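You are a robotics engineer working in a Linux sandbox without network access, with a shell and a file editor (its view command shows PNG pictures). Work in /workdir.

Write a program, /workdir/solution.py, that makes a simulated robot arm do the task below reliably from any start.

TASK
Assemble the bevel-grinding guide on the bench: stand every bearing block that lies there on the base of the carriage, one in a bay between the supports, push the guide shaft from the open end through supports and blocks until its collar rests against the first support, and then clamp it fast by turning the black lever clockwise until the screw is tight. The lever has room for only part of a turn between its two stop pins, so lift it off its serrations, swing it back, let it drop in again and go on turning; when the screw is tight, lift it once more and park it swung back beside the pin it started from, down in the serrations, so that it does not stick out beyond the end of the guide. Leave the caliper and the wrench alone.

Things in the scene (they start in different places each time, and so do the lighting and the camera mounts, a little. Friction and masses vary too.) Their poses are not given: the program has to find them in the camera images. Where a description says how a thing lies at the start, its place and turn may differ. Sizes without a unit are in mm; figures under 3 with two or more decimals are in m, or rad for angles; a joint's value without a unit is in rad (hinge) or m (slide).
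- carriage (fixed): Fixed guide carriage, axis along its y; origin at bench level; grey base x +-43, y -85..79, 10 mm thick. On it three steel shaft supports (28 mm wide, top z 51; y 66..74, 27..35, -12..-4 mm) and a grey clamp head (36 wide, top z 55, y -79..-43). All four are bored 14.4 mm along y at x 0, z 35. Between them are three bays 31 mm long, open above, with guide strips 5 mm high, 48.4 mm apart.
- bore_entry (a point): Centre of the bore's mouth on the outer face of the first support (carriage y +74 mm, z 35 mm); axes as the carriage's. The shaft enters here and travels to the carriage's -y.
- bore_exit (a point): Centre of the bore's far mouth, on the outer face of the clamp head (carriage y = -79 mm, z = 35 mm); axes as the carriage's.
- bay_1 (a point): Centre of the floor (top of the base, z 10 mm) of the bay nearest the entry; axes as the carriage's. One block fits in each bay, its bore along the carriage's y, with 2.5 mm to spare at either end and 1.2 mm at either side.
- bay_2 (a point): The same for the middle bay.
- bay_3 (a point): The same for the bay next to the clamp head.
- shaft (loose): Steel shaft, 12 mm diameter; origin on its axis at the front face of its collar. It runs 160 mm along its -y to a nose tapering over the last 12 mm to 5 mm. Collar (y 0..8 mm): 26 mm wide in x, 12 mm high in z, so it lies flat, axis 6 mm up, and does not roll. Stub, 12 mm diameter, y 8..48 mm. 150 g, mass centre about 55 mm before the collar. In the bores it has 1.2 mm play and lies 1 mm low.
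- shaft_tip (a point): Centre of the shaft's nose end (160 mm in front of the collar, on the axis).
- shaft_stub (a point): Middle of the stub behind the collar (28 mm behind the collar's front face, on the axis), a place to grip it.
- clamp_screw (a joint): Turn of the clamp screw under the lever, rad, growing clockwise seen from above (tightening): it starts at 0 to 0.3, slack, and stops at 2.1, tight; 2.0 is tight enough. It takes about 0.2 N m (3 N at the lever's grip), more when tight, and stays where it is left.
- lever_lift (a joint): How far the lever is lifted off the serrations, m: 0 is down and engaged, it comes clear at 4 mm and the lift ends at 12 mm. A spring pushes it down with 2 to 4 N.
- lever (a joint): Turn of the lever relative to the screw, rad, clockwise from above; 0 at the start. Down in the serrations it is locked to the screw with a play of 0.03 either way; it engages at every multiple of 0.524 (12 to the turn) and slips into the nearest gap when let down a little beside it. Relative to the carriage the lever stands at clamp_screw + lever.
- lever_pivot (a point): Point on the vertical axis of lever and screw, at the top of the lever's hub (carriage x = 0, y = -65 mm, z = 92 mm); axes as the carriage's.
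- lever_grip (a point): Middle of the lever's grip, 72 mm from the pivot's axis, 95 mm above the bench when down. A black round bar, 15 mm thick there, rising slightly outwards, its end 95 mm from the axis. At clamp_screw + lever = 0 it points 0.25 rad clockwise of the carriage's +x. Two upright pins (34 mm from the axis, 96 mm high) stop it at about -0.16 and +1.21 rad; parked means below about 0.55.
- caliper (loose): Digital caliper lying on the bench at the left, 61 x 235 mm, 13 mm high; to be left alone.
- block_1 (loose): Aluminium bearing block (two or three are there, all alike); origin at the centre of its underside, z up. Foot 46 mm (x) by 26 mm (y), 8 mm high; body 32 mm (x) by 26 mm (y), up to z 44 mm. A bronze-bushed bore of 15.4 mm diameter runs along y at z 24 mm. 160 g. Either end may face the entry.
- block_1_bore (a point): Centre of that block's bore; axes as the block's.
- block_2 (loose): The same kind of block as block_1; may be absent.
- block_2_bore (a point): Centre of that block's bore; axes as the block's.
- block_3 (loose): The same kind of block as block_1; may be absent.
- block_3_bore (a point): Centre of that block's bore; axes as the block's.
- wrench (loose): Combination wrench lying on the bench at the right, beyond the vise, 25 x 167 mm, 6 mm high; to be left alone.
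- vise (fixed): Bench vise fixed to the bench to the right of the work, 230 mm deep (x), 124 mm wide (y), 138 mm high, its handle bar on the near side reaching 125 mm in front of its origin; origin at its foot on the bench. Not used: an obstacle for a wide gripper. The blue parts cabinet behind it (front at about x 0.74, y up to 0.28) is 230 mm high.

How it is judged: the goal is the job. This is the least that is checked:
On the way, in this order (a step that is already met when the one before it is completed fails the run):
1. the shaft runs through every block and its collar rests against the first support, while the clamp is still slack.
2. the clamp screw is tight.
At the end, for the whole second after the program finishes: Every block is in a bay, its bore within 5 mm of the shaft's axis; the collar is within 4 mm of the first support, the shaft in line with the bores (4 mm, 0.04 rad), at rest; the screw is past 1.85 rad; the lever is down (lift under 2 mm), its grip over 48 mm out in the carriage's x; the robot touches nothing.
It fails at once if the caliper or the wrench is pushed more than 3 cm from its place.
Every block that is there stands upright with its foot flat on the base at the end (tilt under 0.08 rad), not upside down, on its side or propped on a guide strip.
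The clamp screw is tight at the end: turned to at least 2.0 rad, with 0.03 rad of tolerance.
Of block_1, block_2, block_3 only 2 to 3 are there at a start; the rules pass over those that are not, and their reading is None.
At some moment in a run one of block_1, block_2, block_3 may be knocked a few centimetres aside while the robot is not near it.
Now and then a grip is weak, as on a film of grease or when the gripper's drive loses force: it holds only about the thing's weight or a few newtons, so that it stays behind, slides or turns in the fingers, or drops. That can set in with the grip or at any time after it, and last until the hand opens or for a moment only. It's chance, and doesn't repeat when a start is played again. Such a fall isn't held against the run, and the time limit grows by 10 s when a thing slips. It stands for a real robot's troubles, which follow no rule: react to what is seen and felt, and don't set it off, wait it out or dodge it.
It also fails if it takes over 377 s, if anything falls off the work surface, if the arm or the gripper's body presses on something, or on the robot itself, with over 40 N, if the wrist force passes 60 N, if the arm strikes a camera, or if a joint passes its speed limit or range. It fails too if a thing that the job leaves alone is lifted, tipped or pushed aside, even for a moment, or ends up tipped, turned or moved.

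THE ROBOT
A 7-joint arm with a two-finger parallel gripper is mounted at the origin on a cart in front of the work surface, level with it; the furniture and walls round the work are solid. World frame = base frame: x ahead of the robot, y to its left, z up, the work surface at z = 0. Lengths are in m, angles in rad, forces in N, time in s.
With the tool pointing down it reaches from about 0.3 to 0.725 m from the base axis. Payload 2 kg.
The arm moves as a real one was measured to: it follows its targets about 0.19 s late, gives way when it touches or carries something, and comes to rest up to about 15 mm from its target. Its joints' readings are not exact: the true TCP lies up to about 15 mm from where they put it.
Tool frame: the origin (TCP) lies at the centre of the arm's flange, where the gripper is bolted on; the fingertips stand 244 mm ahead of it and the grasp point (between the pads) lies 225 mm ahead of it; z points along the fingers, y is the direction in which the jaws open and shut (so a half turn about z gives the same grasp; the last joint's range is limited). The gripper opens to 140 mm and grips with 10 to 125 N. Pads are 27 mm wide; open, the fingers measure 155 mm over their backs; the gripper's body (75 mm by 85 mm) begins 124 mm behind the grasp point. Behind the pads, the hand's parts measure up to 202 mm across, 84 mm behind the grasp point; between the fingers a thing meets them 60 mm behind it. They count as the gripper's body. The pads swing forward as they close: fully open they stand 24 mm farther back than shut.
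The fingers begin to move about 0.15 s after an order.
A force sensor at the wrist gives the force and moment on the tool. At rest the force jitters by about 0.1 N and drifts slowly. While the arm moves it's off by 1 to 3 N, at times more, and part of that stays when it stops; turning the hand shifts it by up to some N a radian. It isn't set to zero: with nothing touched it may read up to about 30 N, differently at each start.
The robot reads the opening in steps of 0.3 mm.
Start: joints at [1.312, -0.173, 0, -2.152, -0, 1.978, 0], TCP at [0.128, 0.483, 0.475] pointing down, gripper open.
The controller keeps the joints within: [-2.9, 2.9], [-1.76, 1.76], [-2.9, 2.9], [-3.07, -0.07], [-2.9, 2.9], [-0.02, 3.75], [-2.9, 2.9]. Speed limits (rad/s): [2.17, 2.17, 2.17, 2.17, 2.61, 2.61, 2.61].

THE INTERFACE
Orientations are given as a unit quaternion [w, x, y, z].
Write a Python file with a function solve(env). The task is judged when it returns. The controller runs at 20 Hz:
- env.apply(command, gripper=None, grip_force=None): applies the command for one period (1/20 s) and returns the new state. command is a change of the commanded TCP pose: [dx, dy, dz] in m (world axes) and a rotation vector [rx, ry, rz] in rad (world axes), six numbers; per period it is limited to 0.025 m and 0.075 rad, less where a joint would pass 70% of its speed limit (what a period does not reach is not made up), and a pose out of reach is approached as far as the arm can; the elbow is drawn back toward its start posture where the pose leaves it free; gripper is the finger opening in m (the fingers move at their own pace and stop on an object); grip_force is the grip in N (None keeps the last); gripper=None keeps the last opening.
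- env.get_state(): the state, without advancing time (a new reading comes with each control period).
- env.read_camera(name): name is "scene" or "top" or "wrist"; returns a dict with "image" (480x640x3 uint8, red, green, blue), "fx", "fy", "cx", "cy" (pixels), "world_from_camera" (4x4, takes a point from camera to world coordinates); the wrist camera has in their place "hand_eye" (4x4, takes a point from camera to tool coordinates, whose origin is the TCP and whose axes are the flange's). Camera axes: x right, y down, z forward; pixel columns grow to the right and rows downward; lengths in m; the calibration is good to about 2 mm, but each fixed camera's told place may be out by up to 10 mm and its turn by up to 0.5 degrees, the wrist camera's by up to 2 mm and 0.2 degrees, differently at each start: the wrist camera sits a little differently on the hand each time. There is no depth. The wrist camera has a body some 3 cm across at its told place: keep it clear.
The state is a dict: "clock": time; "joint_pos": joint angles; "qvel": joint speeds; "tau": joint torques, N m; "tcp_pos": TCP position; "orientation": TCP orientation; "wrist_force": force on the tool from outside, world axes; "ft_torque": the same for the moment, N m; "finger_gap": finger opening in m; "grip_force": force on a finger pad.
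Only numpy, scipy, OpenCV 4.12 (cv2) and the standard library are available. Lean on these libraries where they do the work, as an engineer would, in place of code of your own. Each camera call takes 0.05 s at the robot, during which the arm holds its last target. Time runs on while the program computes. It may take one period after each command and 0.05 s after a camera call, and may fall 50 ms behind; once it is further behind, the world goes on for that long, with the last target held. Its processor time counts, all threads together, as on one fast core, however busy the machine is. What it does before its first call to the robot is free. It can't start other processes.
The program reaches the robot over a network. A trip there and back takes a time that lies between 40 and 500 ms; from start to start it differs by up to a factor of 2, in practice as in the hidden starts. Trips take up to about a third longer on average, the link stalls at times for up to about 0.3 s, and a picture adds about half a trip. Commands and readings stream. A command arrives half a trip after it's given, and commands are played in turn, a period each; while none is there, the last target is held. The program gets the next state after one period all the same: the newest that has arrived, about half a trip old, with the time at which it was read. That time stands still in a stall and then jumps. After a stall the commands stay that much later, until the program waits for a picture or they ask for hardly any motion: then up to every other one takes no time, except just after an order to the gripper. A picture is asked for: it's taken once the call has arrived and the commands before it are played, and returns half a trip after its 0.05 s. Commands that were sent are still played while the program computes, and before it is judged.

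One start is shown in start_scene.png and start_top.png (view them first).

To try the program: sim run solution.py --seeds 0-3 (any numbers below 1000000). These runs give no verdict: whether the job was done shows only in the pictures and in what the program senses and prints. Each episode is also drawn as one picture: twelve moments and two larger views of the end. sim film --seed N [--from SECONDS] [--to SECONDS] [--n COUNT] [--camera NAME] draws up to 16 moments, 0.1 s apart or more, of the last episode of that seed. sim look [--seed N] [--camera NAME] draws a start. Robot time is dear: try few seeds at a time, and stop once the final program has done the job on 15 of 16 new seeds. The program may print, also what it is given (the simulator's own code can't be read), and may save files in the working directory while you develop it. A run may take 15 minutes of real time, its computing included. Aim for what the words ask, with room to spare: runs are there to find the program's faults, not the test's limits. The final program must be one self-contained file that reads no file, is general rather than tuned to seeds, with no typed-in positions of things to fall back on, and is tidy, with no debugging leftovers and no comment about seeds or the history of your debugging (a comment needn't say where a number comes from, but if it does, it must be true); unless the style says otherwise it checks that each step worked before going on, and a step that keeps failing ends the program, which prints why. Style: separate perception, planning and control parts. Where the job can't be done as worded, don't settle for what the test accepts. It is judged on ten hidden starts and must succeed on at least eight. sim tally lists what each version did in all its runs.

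View /workdir/start_scene.png

View /workdir/start_top.png

```bash
cd /workdir; ls -la; sim --help; sim run --help; sim film --help; sim look --help; nproc; python3 -V
```

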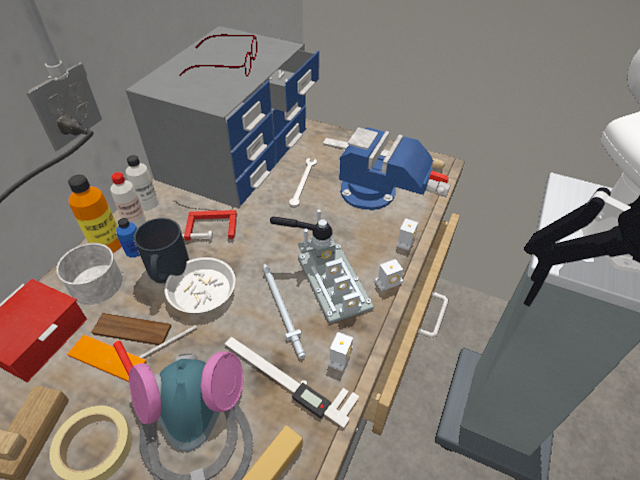

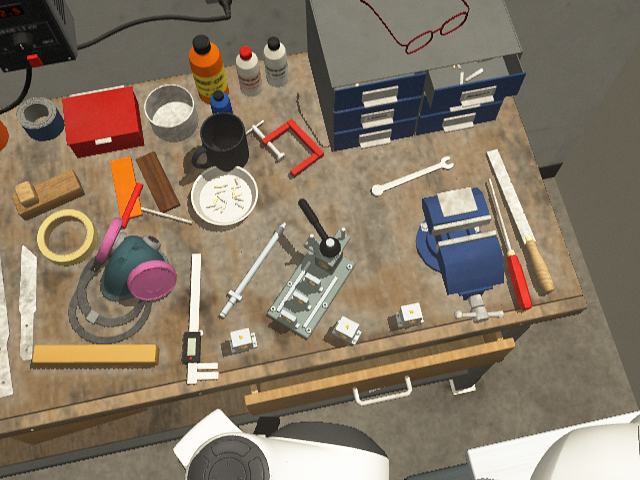

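```text
total 1000
drwxr-xr-x  3 agent agent   4096 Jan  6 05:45 .
drwxr-xr-x 23 root  root    4096 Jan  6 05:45 ..
drwxr-xr-x  2 agent agent   4096 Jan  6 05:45 pics
-rw-r--r--  1 agent agent 486555 Jan  1  1970 start_scene.png
-rw-r--r--  1 agent agent 523833 Jan  1  1970 start_top.png
usage: sim [-h] {run,look,film,tally} ...

positional arguments:
  {run,look,film,tally}

options:
  -h, --help            show this help message and exit
usage: sim run [-h] [--seeds SEEDS] [--film] program

positional arguments:
  program

options:
  -h, --help     show this help message and exit
  --seeds SEEDS
  --film
usage: sim film [-h] [--seed SEED] [--from START] [--to STOP] [--n N]
                [--camera CAMERA]

options:
  -h, --help       show this help message and exit
  --seed SEED
  --from START
  --to STOP
  --n N
  --camera CAMERA
usage: sim look [-h] [--seed SEED] [--camera CAMERA]

options:
  -h, --help       show this help message and exit
  --seed SEED
  --camera CAMERA
4
Python 3.13.15
```

```bash
cd /workdir; for s in 0 1 2 3 4 5; do sim look --seed $s --camera top; done; sim look --seed 0 --camera wrist; sim look --seed 1; ls pics; sim tally; python3 -c "import numpy,scipy,cv2;print(numpy.__version__,scipy.__version__,cv2.__version__)"; pip list 2>/dev/null
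```

```text
picture: /workdir/pics/look_1.png
picture: /workdir/pics/look_2.png
picture: /workdir/pics/look_3.png
picture: /workdir/pics/look_4.png
picture: /workdir/pics/look_5.png
picture: /workdir/pics/look_6.png
picture: /workdir/pics/look_7.png
picture: /workdir/pics/look_8.png
look_1.png
look_2.png
look_3.png
look_4.png
look_5.png
look_6.png
look_7.png
look_8.png
no runs yet
2.3.5 1.16.1 4.12.0
```

```bash
cd /workdir; python3 -c "
import cv2,numpy as np
I=[cv2.imread(f'pics/look_{i}.png') for i in range(1,9)]
print([i.shape for i in I])
cv2.imwrite('m.png',np.vstack([np.hstack(I[0:3]),np.hstack(I[3:6])]))
"
```

View /workdir/m.png

View /workdir/pics/look_7.png

View /workdir/pics/look_8.png

```text
[(480, 640, 3), (480, 640, 3), (480, 640, 3), (480, 640, 3), (480, 640, 3), (480, 640, 3), (480, 640, 3), (480, 640, 3)]
```

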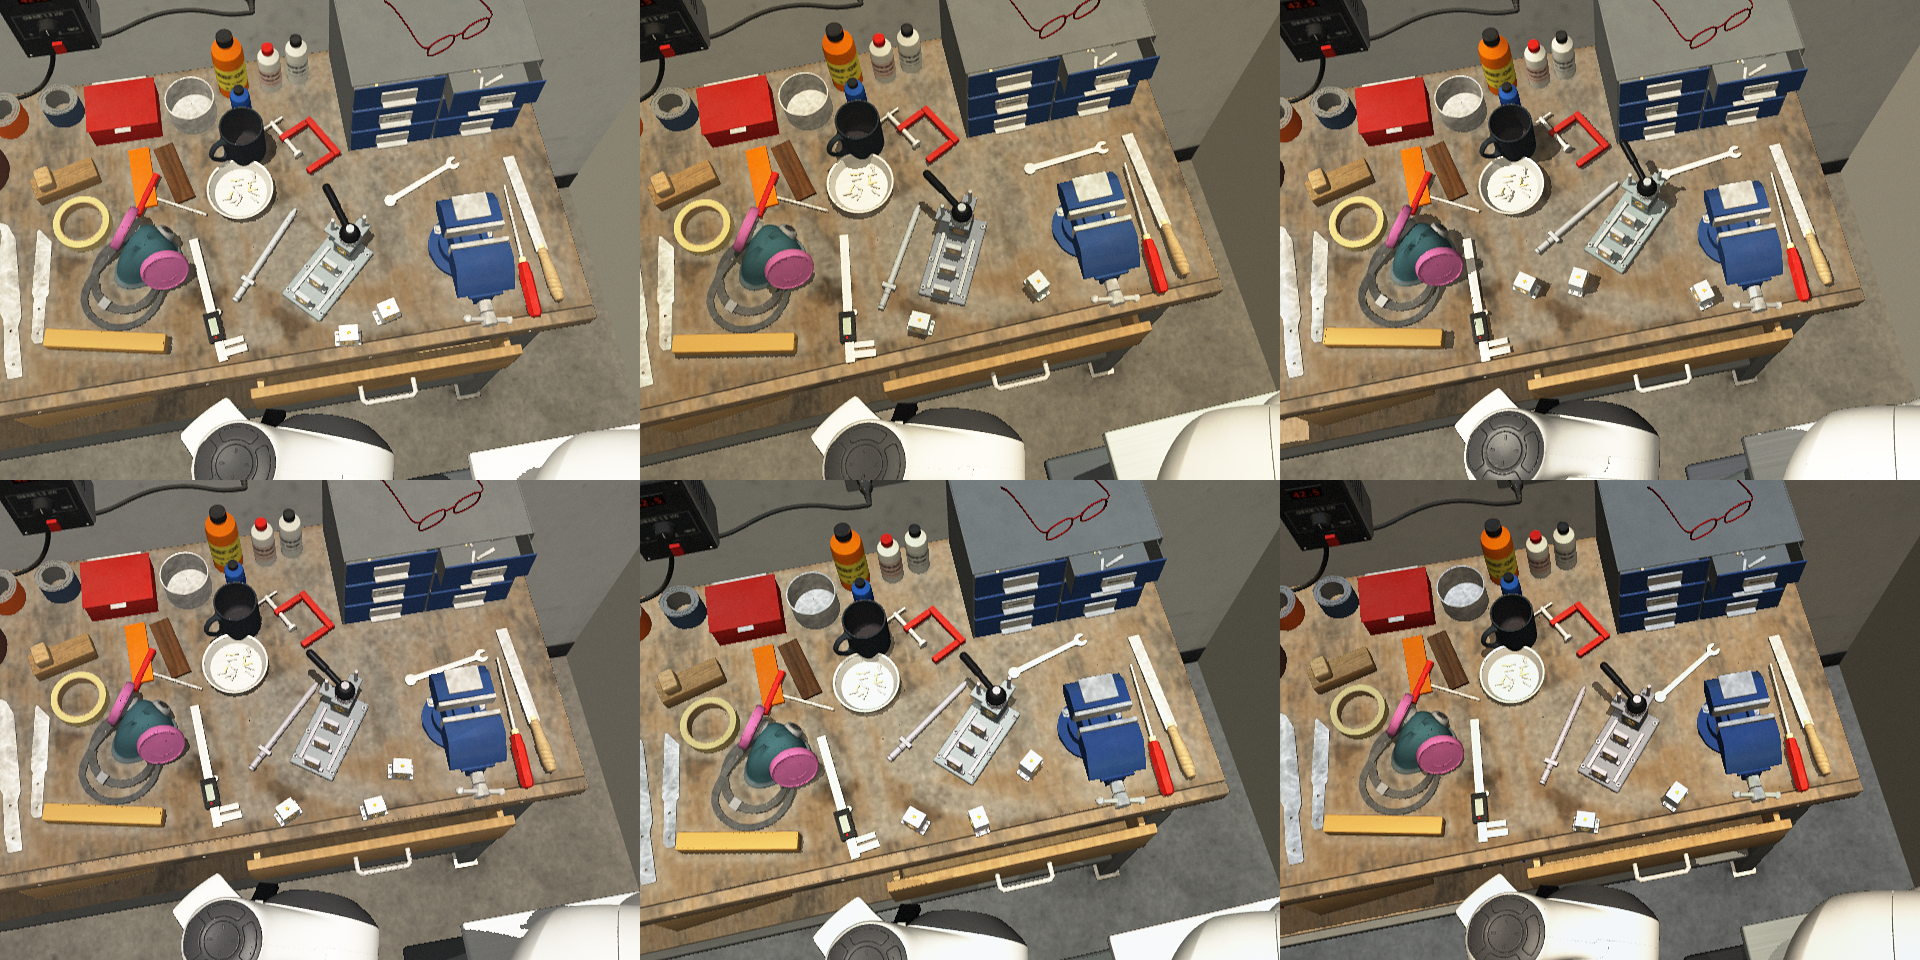

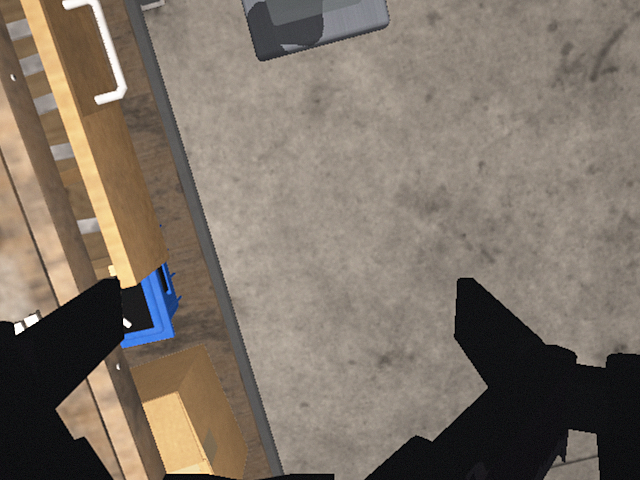

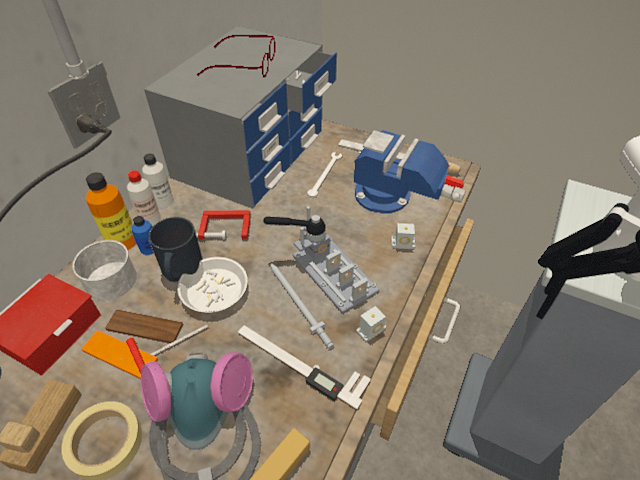

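```bash
cd /workdir; mkdir -p d; cat > p0.py <<'E'
import numpy as np, pickle, time
def solve(env):
    np.set_printoptions(precision=4,suppress=True)
    s=env.get_state(); print(s)
    out={}
    for n in ('scene','top','wrist'):
        c=env.read_camera(n); out[n]=c
        print(n,{k:v for k,v in c.items() if k!='image'}, env.get_state()['clock'])
    pickle.dump(out,open('d/p0.pkl','wb'))
    print([a for a in dir(env) if not a.startswith('_')])
E
time sim run p0.py --seeds 0; sim tally
```

```text
seed 0: ran (2.63 s)
  peaks (forces smoothed over 0.04 s; joint_speed as a share of its limit): {'wrist_N': 0.04, 'joint_speed': 0.0}
  printed:
    {'clock': 0.0, 'joint_pos': array([ 1.312 , -0.1742, -0.0004, -2.151 , -0.    ,  1.9786,  0.    ]), 'qvel': array([-0.0022, -0.0011, -0.002 ,  0.0003,  0.0008,  0.0034,  0.0003]), 'tau': array([  0.0227, -25.1993,  -0.1239,  23.6715,   0.6553,   2.4749,
            -0.0406]), 'tcp_pos': array([0.1282, 0.4833, 0.4759]), 'orientation': array([-0.0006,  0.7926,  0.6098,  0.0007]), 'wrist_force': array([  7.2818,  13.9714, -23.4005]), 'ft_torque': array([ 0.3659, -0.4586, -0.1618]), 'grip_force': 0.0, 'finger_gap': 0.139988}
    scene {'fx': 469.56084602879815, 'fy': 469.56084602879815, 'cx': 315.1795083332752, 'cy': 237.14819421739327, 'world_from_camera': array([[-0.9169, -0.2819,  0.2825,  0.2681],
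           [-0.3987,  0.6759, -0.6198,  0.8247],
           [-0.0162, -0.681 , -0.7321,  0.6945],
           [ 0.    ,  0.    ,  0.    ,  1.    ]])} 0.2667
    top {'fx': 759.1122202707938, 'fy': 759.1122202707938, 'cx': 325.52387760005695, 'cy': 238.01607650572467, 'world_from_camera': array([[-0.1721, -0.9172,  0.3593,  0.0682],
           [-0.9851,  0.1594, -0.0648,  0.4208],
           [ 0.0021, -0.3651, -0.931 ,  1.3089],
           [ 0.    ,  0.    ,  0.    ,  1.    ]])} 0.7667
    wrist {'fx': 496.77258057095605, 'fy': 496.77258057095605, 'cx': 320.0641868290146, 'cy': 244.05342153777556, 'hand_eye': array([[-0.0014,  0.9784,  0.2065, -0.0696],
           [-1.    , -0.0014, -0.0002, -0.0137],
           [ 0.    , -0.2065,  0.9784,  0.02  ],
           [ 0.    ,  0.    ,  0.    ,  1.    ]])} 1.1667
    ['MotionError', 'apply', 'get_state', 'read_camera']
1 run
version 1, p0.py: 1 runs, on seeds 0; peak wrist force 0 N, highest fall 0 mm, largest shift of a thing to be left alone 0 mm
The program as it stands hasn't run.

real	0m5.972s
user	0m0.039s
sys	0m0.006s
```

```bash
cd /workdir; cat > ortho.py <<'E'
import numpy as np,cv2,pickle
d=pickle.load(open('d/p0.pkl','rb'))
c=d['top'];T=np.linalg.inv(c['world_from_camera'])
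xs=np.arange(0.9,0.2,-0.0007);ys=np.arange(0.8,-0.15,-0.0007)
X,Y=np.meshgrid(xs,ys,indexing='ij')
P=np.stack([X,Y,0*X],-1)@T[:3,:3].T+T[:3,3]
im=cv2.remap(c['image'][...,::-1].copy(),(P[...,0]/P[...,2]*c['fx']+c['cx']).astype('f'),(P[...,1]/P[...,2]*c['fx']+c['cy']).astype('f'),cv2.INTER_CUBIC)
for x in np.arange(.3,.9,.1):
    r=int((0.9-x)/.0007);cv2.line(im,(0,r),(2000,r),(0,255,0),1);cv2.putText(im,f'x{x:.1f}',(0,r),0,.6,(0,255,255),2)
for y in np.arange(-.1,.8,.1):
    r=int((0.8-y)/.0007);cv2.line(im,(r,0),(r,2000),(0,255,0),1);cv2.putText(im,f'y{y:.1f}',(r,20),0,.6,(0,255,255),2)
cv2.imwrite('m.png',im)
E
python3 ortho.py
```

View /workdir/m.png

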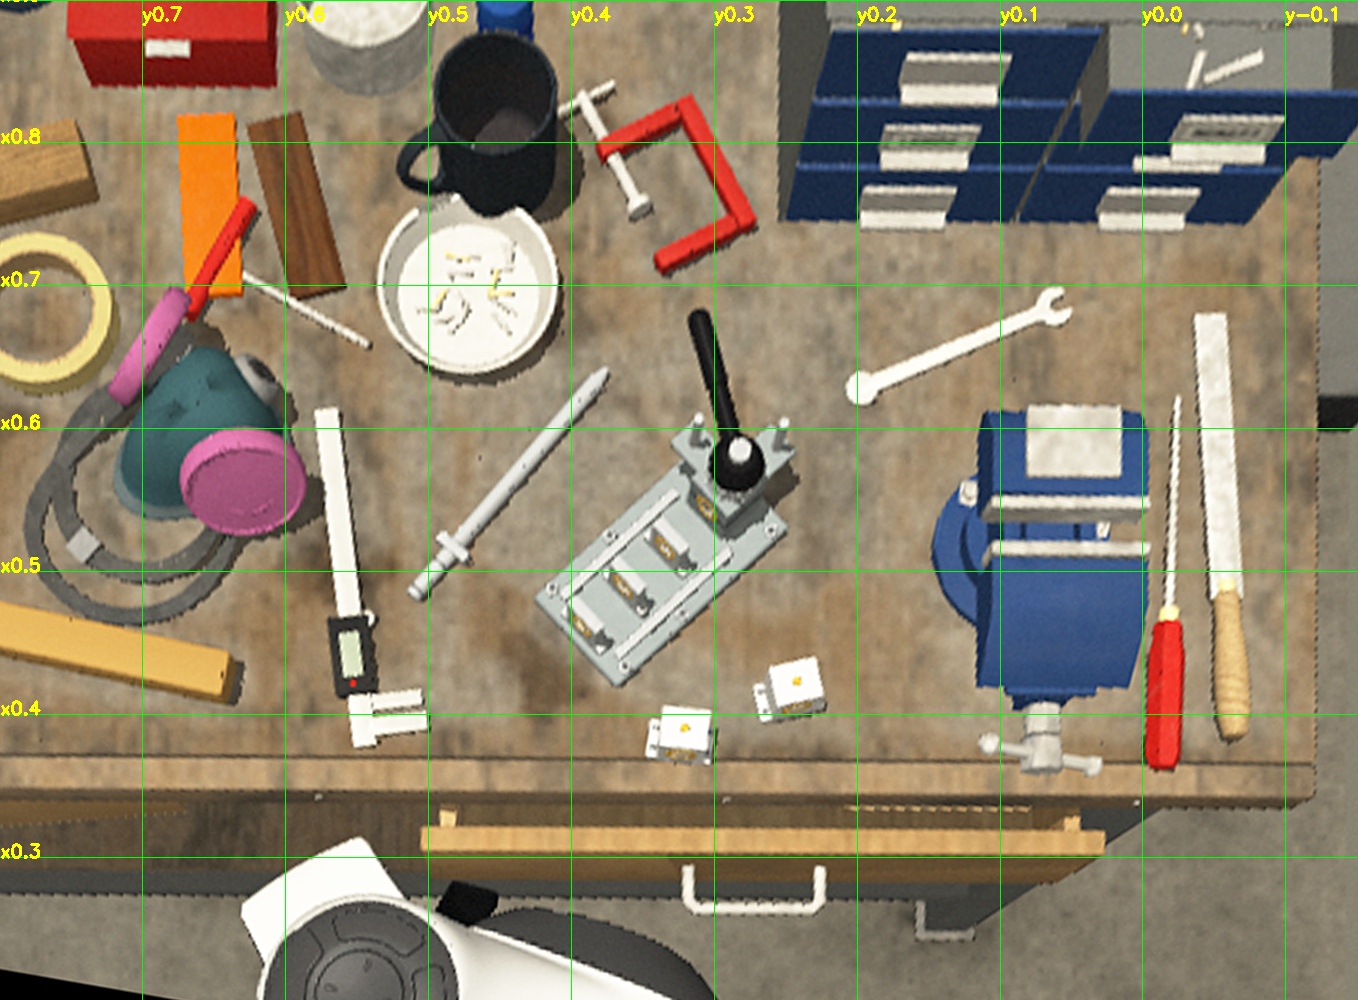

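```bash
cd /workdir; cat > p1.py <<'E'
import numpy as np, pickle, time
from scipy.spatial.transform import Rotation as Rot
def down(yaw): return Rot.from_euler('z',yaw)*Rot.from_euler('x',np.pi)
def solve(env):
    np.set_printoptions(precision=4,suppress=True)
    s=env.get_state()
    log=[];pics=[]
    C={'p':s['tcp_pos'].copy(),'R':Rot.from_quat(s['orientation'],scalar_first=True)}
    def step(p,R,g=None):
        s=env.apply(np.r_[p-C['p'],(R*C['R'].inv()).as_rotvec()],g)
        C['p']=p;C['R']=R;log.append((p,R.as_quat(),s));return s
    def move(p,R,T,g=None):
        p=np.array(p,float);p0=C['p'];R0=C['R'];rv=(R*R0.inv()).as_rotvec();n=int(T*20)
        for i in range(1,n+1):
            u=i/n;u=u*u*(3-2*u);step(p0+u*(p-p0),Rot.from_rotvec(u*rv)*R0,g)
    def wait(T,g=None):
        for i in range(int(T*20)):step(C['p'],C['R'],g)
    def pic(*ns):
        for n in ns:
            c=env.read_camera(n);c['name']=n;c['state']=env.get_state();pics.append(c)
        s=env.get_state();print(s['clock'],C['p'],s['tcp_pos']-C['p'],(Rot.from_quat(s['orientation'],scalar_first=True)*C['R'].inv()).as_rotvec(),s['wrist_force'])
    pic('top','scene')
    d=np.radians
    for p,y,T,g in [((.43,.36,.48),75,3,None),((.43,.30,.48),140,2,None),((.47,.37,.48),140,1.5,None),((.47,.37,.38),140,1.5,None),((.42,.42,.36),140,1.5,None),((.52,.47,.36),140,1.5,None),((.38,.30,.33),140,2,0.06),((.40,.30,.38),50,2,0.06),((.52,.36,.40),50,2,.14),((.52,.32,.38),-40,2,None),((.52,.32,.38),-40,1.5,0.032),((.52,.32,.38),-40,1,0.0)]:
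        move(p,down(d(y)),T,g);wait(1.2);pic('wrist')
    pic('top','scene')
    wait(.1,.14)
    for ax in range(3):
        for sg in (1,-1,-1,1):
            move(C['p']+sg*.01*np.eye(3)[ax],C['R'],1.0);wait(.8);pic('wrist')
    pickle.dump((log,pics),open('d/p1_%d.pkl'%int(pics[0]['fx']*100),'wb'))
E
time sim run p1.py --seeds 0; ls d pics
```

```text
seed 0: ran (71.76 s)
  peaks (forces smoothed over 0.04 s; joint_speed as a share of its limit): {'wrist_N': 0.67, 'joint_speed': 0.44}
  printed:
    0.7667 [0.1282 0.4833 0.4759] [0. 0. 0.] [ 0. -0.  0.] [  7.1589  13.8256 -23.4227]
    5.425 [0.43 0.36 0.48] [-0.0017 -0.0026 -0.0015] [ 0.0041 -0.0235 -0.0081] [  7.0877  13.9323 -23.6831]
    9.125 [0.43 0.3  0.48] [ 0.0065  0.004  -0.0021] [-0.0026 -0.0067 -0.0109] [  4.021   12.9767 -23.0961]
    12.2333 [0.47 0.37 0.48] [-0.0009 -0.0035 -0.002 ] [ 0.0003 -0.0238  0.0172] [  3.9568  12.8497 -23.8229]
    15.4083 [0.47 0.37 0.38] [ 0.002  -0.0013  0.0017] [-0.0194  0.0022  0.0178] [  3.9254  12.5831 -23.1728]
    18.625 [0.42 0.42 0.36] [ 0.0029 -0.0022  0.0031] [-0.0112  0.0071  0.0152] [  3.9064  12.4039 -23.9648]
    21.775 [0.52 0.47 0.36] [-0.0027 -0.0024 -0.0002] [ 0.005  -0.0191 -0.009 ] [  4.0123  12.9212 -23.4977]
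    25.4 [0.38 0.3  0.33] [ 0.0044  0.0039 -0.0021] [-0.0183  0.0099 -0.0084] [  3.918   12.7089 -23.4508]
    29.1 [0.4  0.3  0.38] [ 0.0033 -0.0003 -0.0059] [ 0.0007 -0.0172  0.0183] [  8.1242  13.6293 -23.4335]
    32.8 [0.52 0.36 0.4 ] [-0.003  -0.0012 -0.0007] [ 0.0017 -0.0224 -0.008 ] [  8.5302  13.5163 -23.4717]
    36.4833 [0.52 0.32 0.38] [ 0.0062  0.0014 -0.0022] [-0.0166  0.0112  0.0163] [  9.2194   9.0637 -23.4266]
    39.7083 [0.52 0.32 0.38] [ 0.0062  0.0015 -0.0023] [-0.0055  0.0178  0.0128] [  9.2625   9.2363 -23.4882]
    42.425 [0.52 0.32 0.38] [ 0.0062  0.0016 -0.0023] [-0.0022  0.0198  0.0117] [  9.0652   9.4649 -23.4469]
    43.1917 [0.52 0.32 0.38] [ 0.0062  0.0016 -0.0023] [-0.0021  0.0198  0.0117] [  9.308    9.569  -23.5105]
    45.5583 [0.53 0.32 0.38] [-0.0012 -0.0023 -0.0021] [-0.0001  0.0184  0.0041] [  8.9001   8.9435 -23.7702]
    47.775 [0.52 0.32 0.38] [ 0.0065  0.0012 -0.0024] [0.0013 0.0199 0.0108] [  9.0072   9.1366 -23.47  ]
    50.0167 [0.51 0.32 0.38] [ 0.0069  0.0005 -0.0022] [0.0018 0.0227 0.01  ] [  9.0196   9.2264 -23.3257]
    52.275 [0.52 0.32 0.38] [-0.0016 -0.0014 -0.002 ] [0.0032 0.0204 0.0059] [  9.0562   9.3482 -23.7702]
    54.5417 [0.52 0.33 0.38] [-0.002  -0.0065  0.0006] [0.008  0.0158 0.0094] [  9.0095   8.9818 -23.5475]
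    56.775 [0.52 0.32 0.38] [0.     0.0003 0.0006] [0.0074 0.0153 0.0031] [  9.0877   8.8849 -23.729 ]
    58.9917 [0.52 0.31 0.38] [ 0.0034  0.0032 -0.0008] [ 0.0047  0.0173 -0.0093] [  8.9467   9.3801 -23.6135]
    61.2917 [0.52 0.32 0.38] [ 0.0015 -0.0036 -0.0008] [ 0.0057  0.018  -0.003 ] [  9.1691   9.1404 -23.7391]
    63.5167 [0.52 0.32 0.39] [ 0.0031 -0.0025 -0.0053] [ 0.0116  0.0084 -0.0028] [  8.7181   9.074  -23.4232]
    65.8667 [0.52 0.32 0.38] [ 0.0027 -0.0028  0.0024] [ 0.0092  0.0122 -0.0028] [  8.9179   9.1531 -23.5869]
    68.0667 [0.52 0.32 0.37] [ 0.0024 -0.003   0.0028] [ 0.0046  0.0197 -0.003 ] [  9.1199   9.0546 -23.1998]
    70.325 [0.52 0.32 0.38] [ 0.0026 -0.0028 -0.0047] [ 0.007   0.0157 -0.0029] [  9.2682   9.2035 -23.879 ]
seed 0 drawn, picture: /workdir/pics/film_2_0.png
1 run
d:
p0.pkl
p1_75911.pkl

pics:
film_2_0.png
look_1.png
look_2.png
look_3.png
look_4.png
look_5.png
look_6.png
look_7.png
look_8.png

real	1m51.961s
user	0m0.029s
sys	0m0.016s
```

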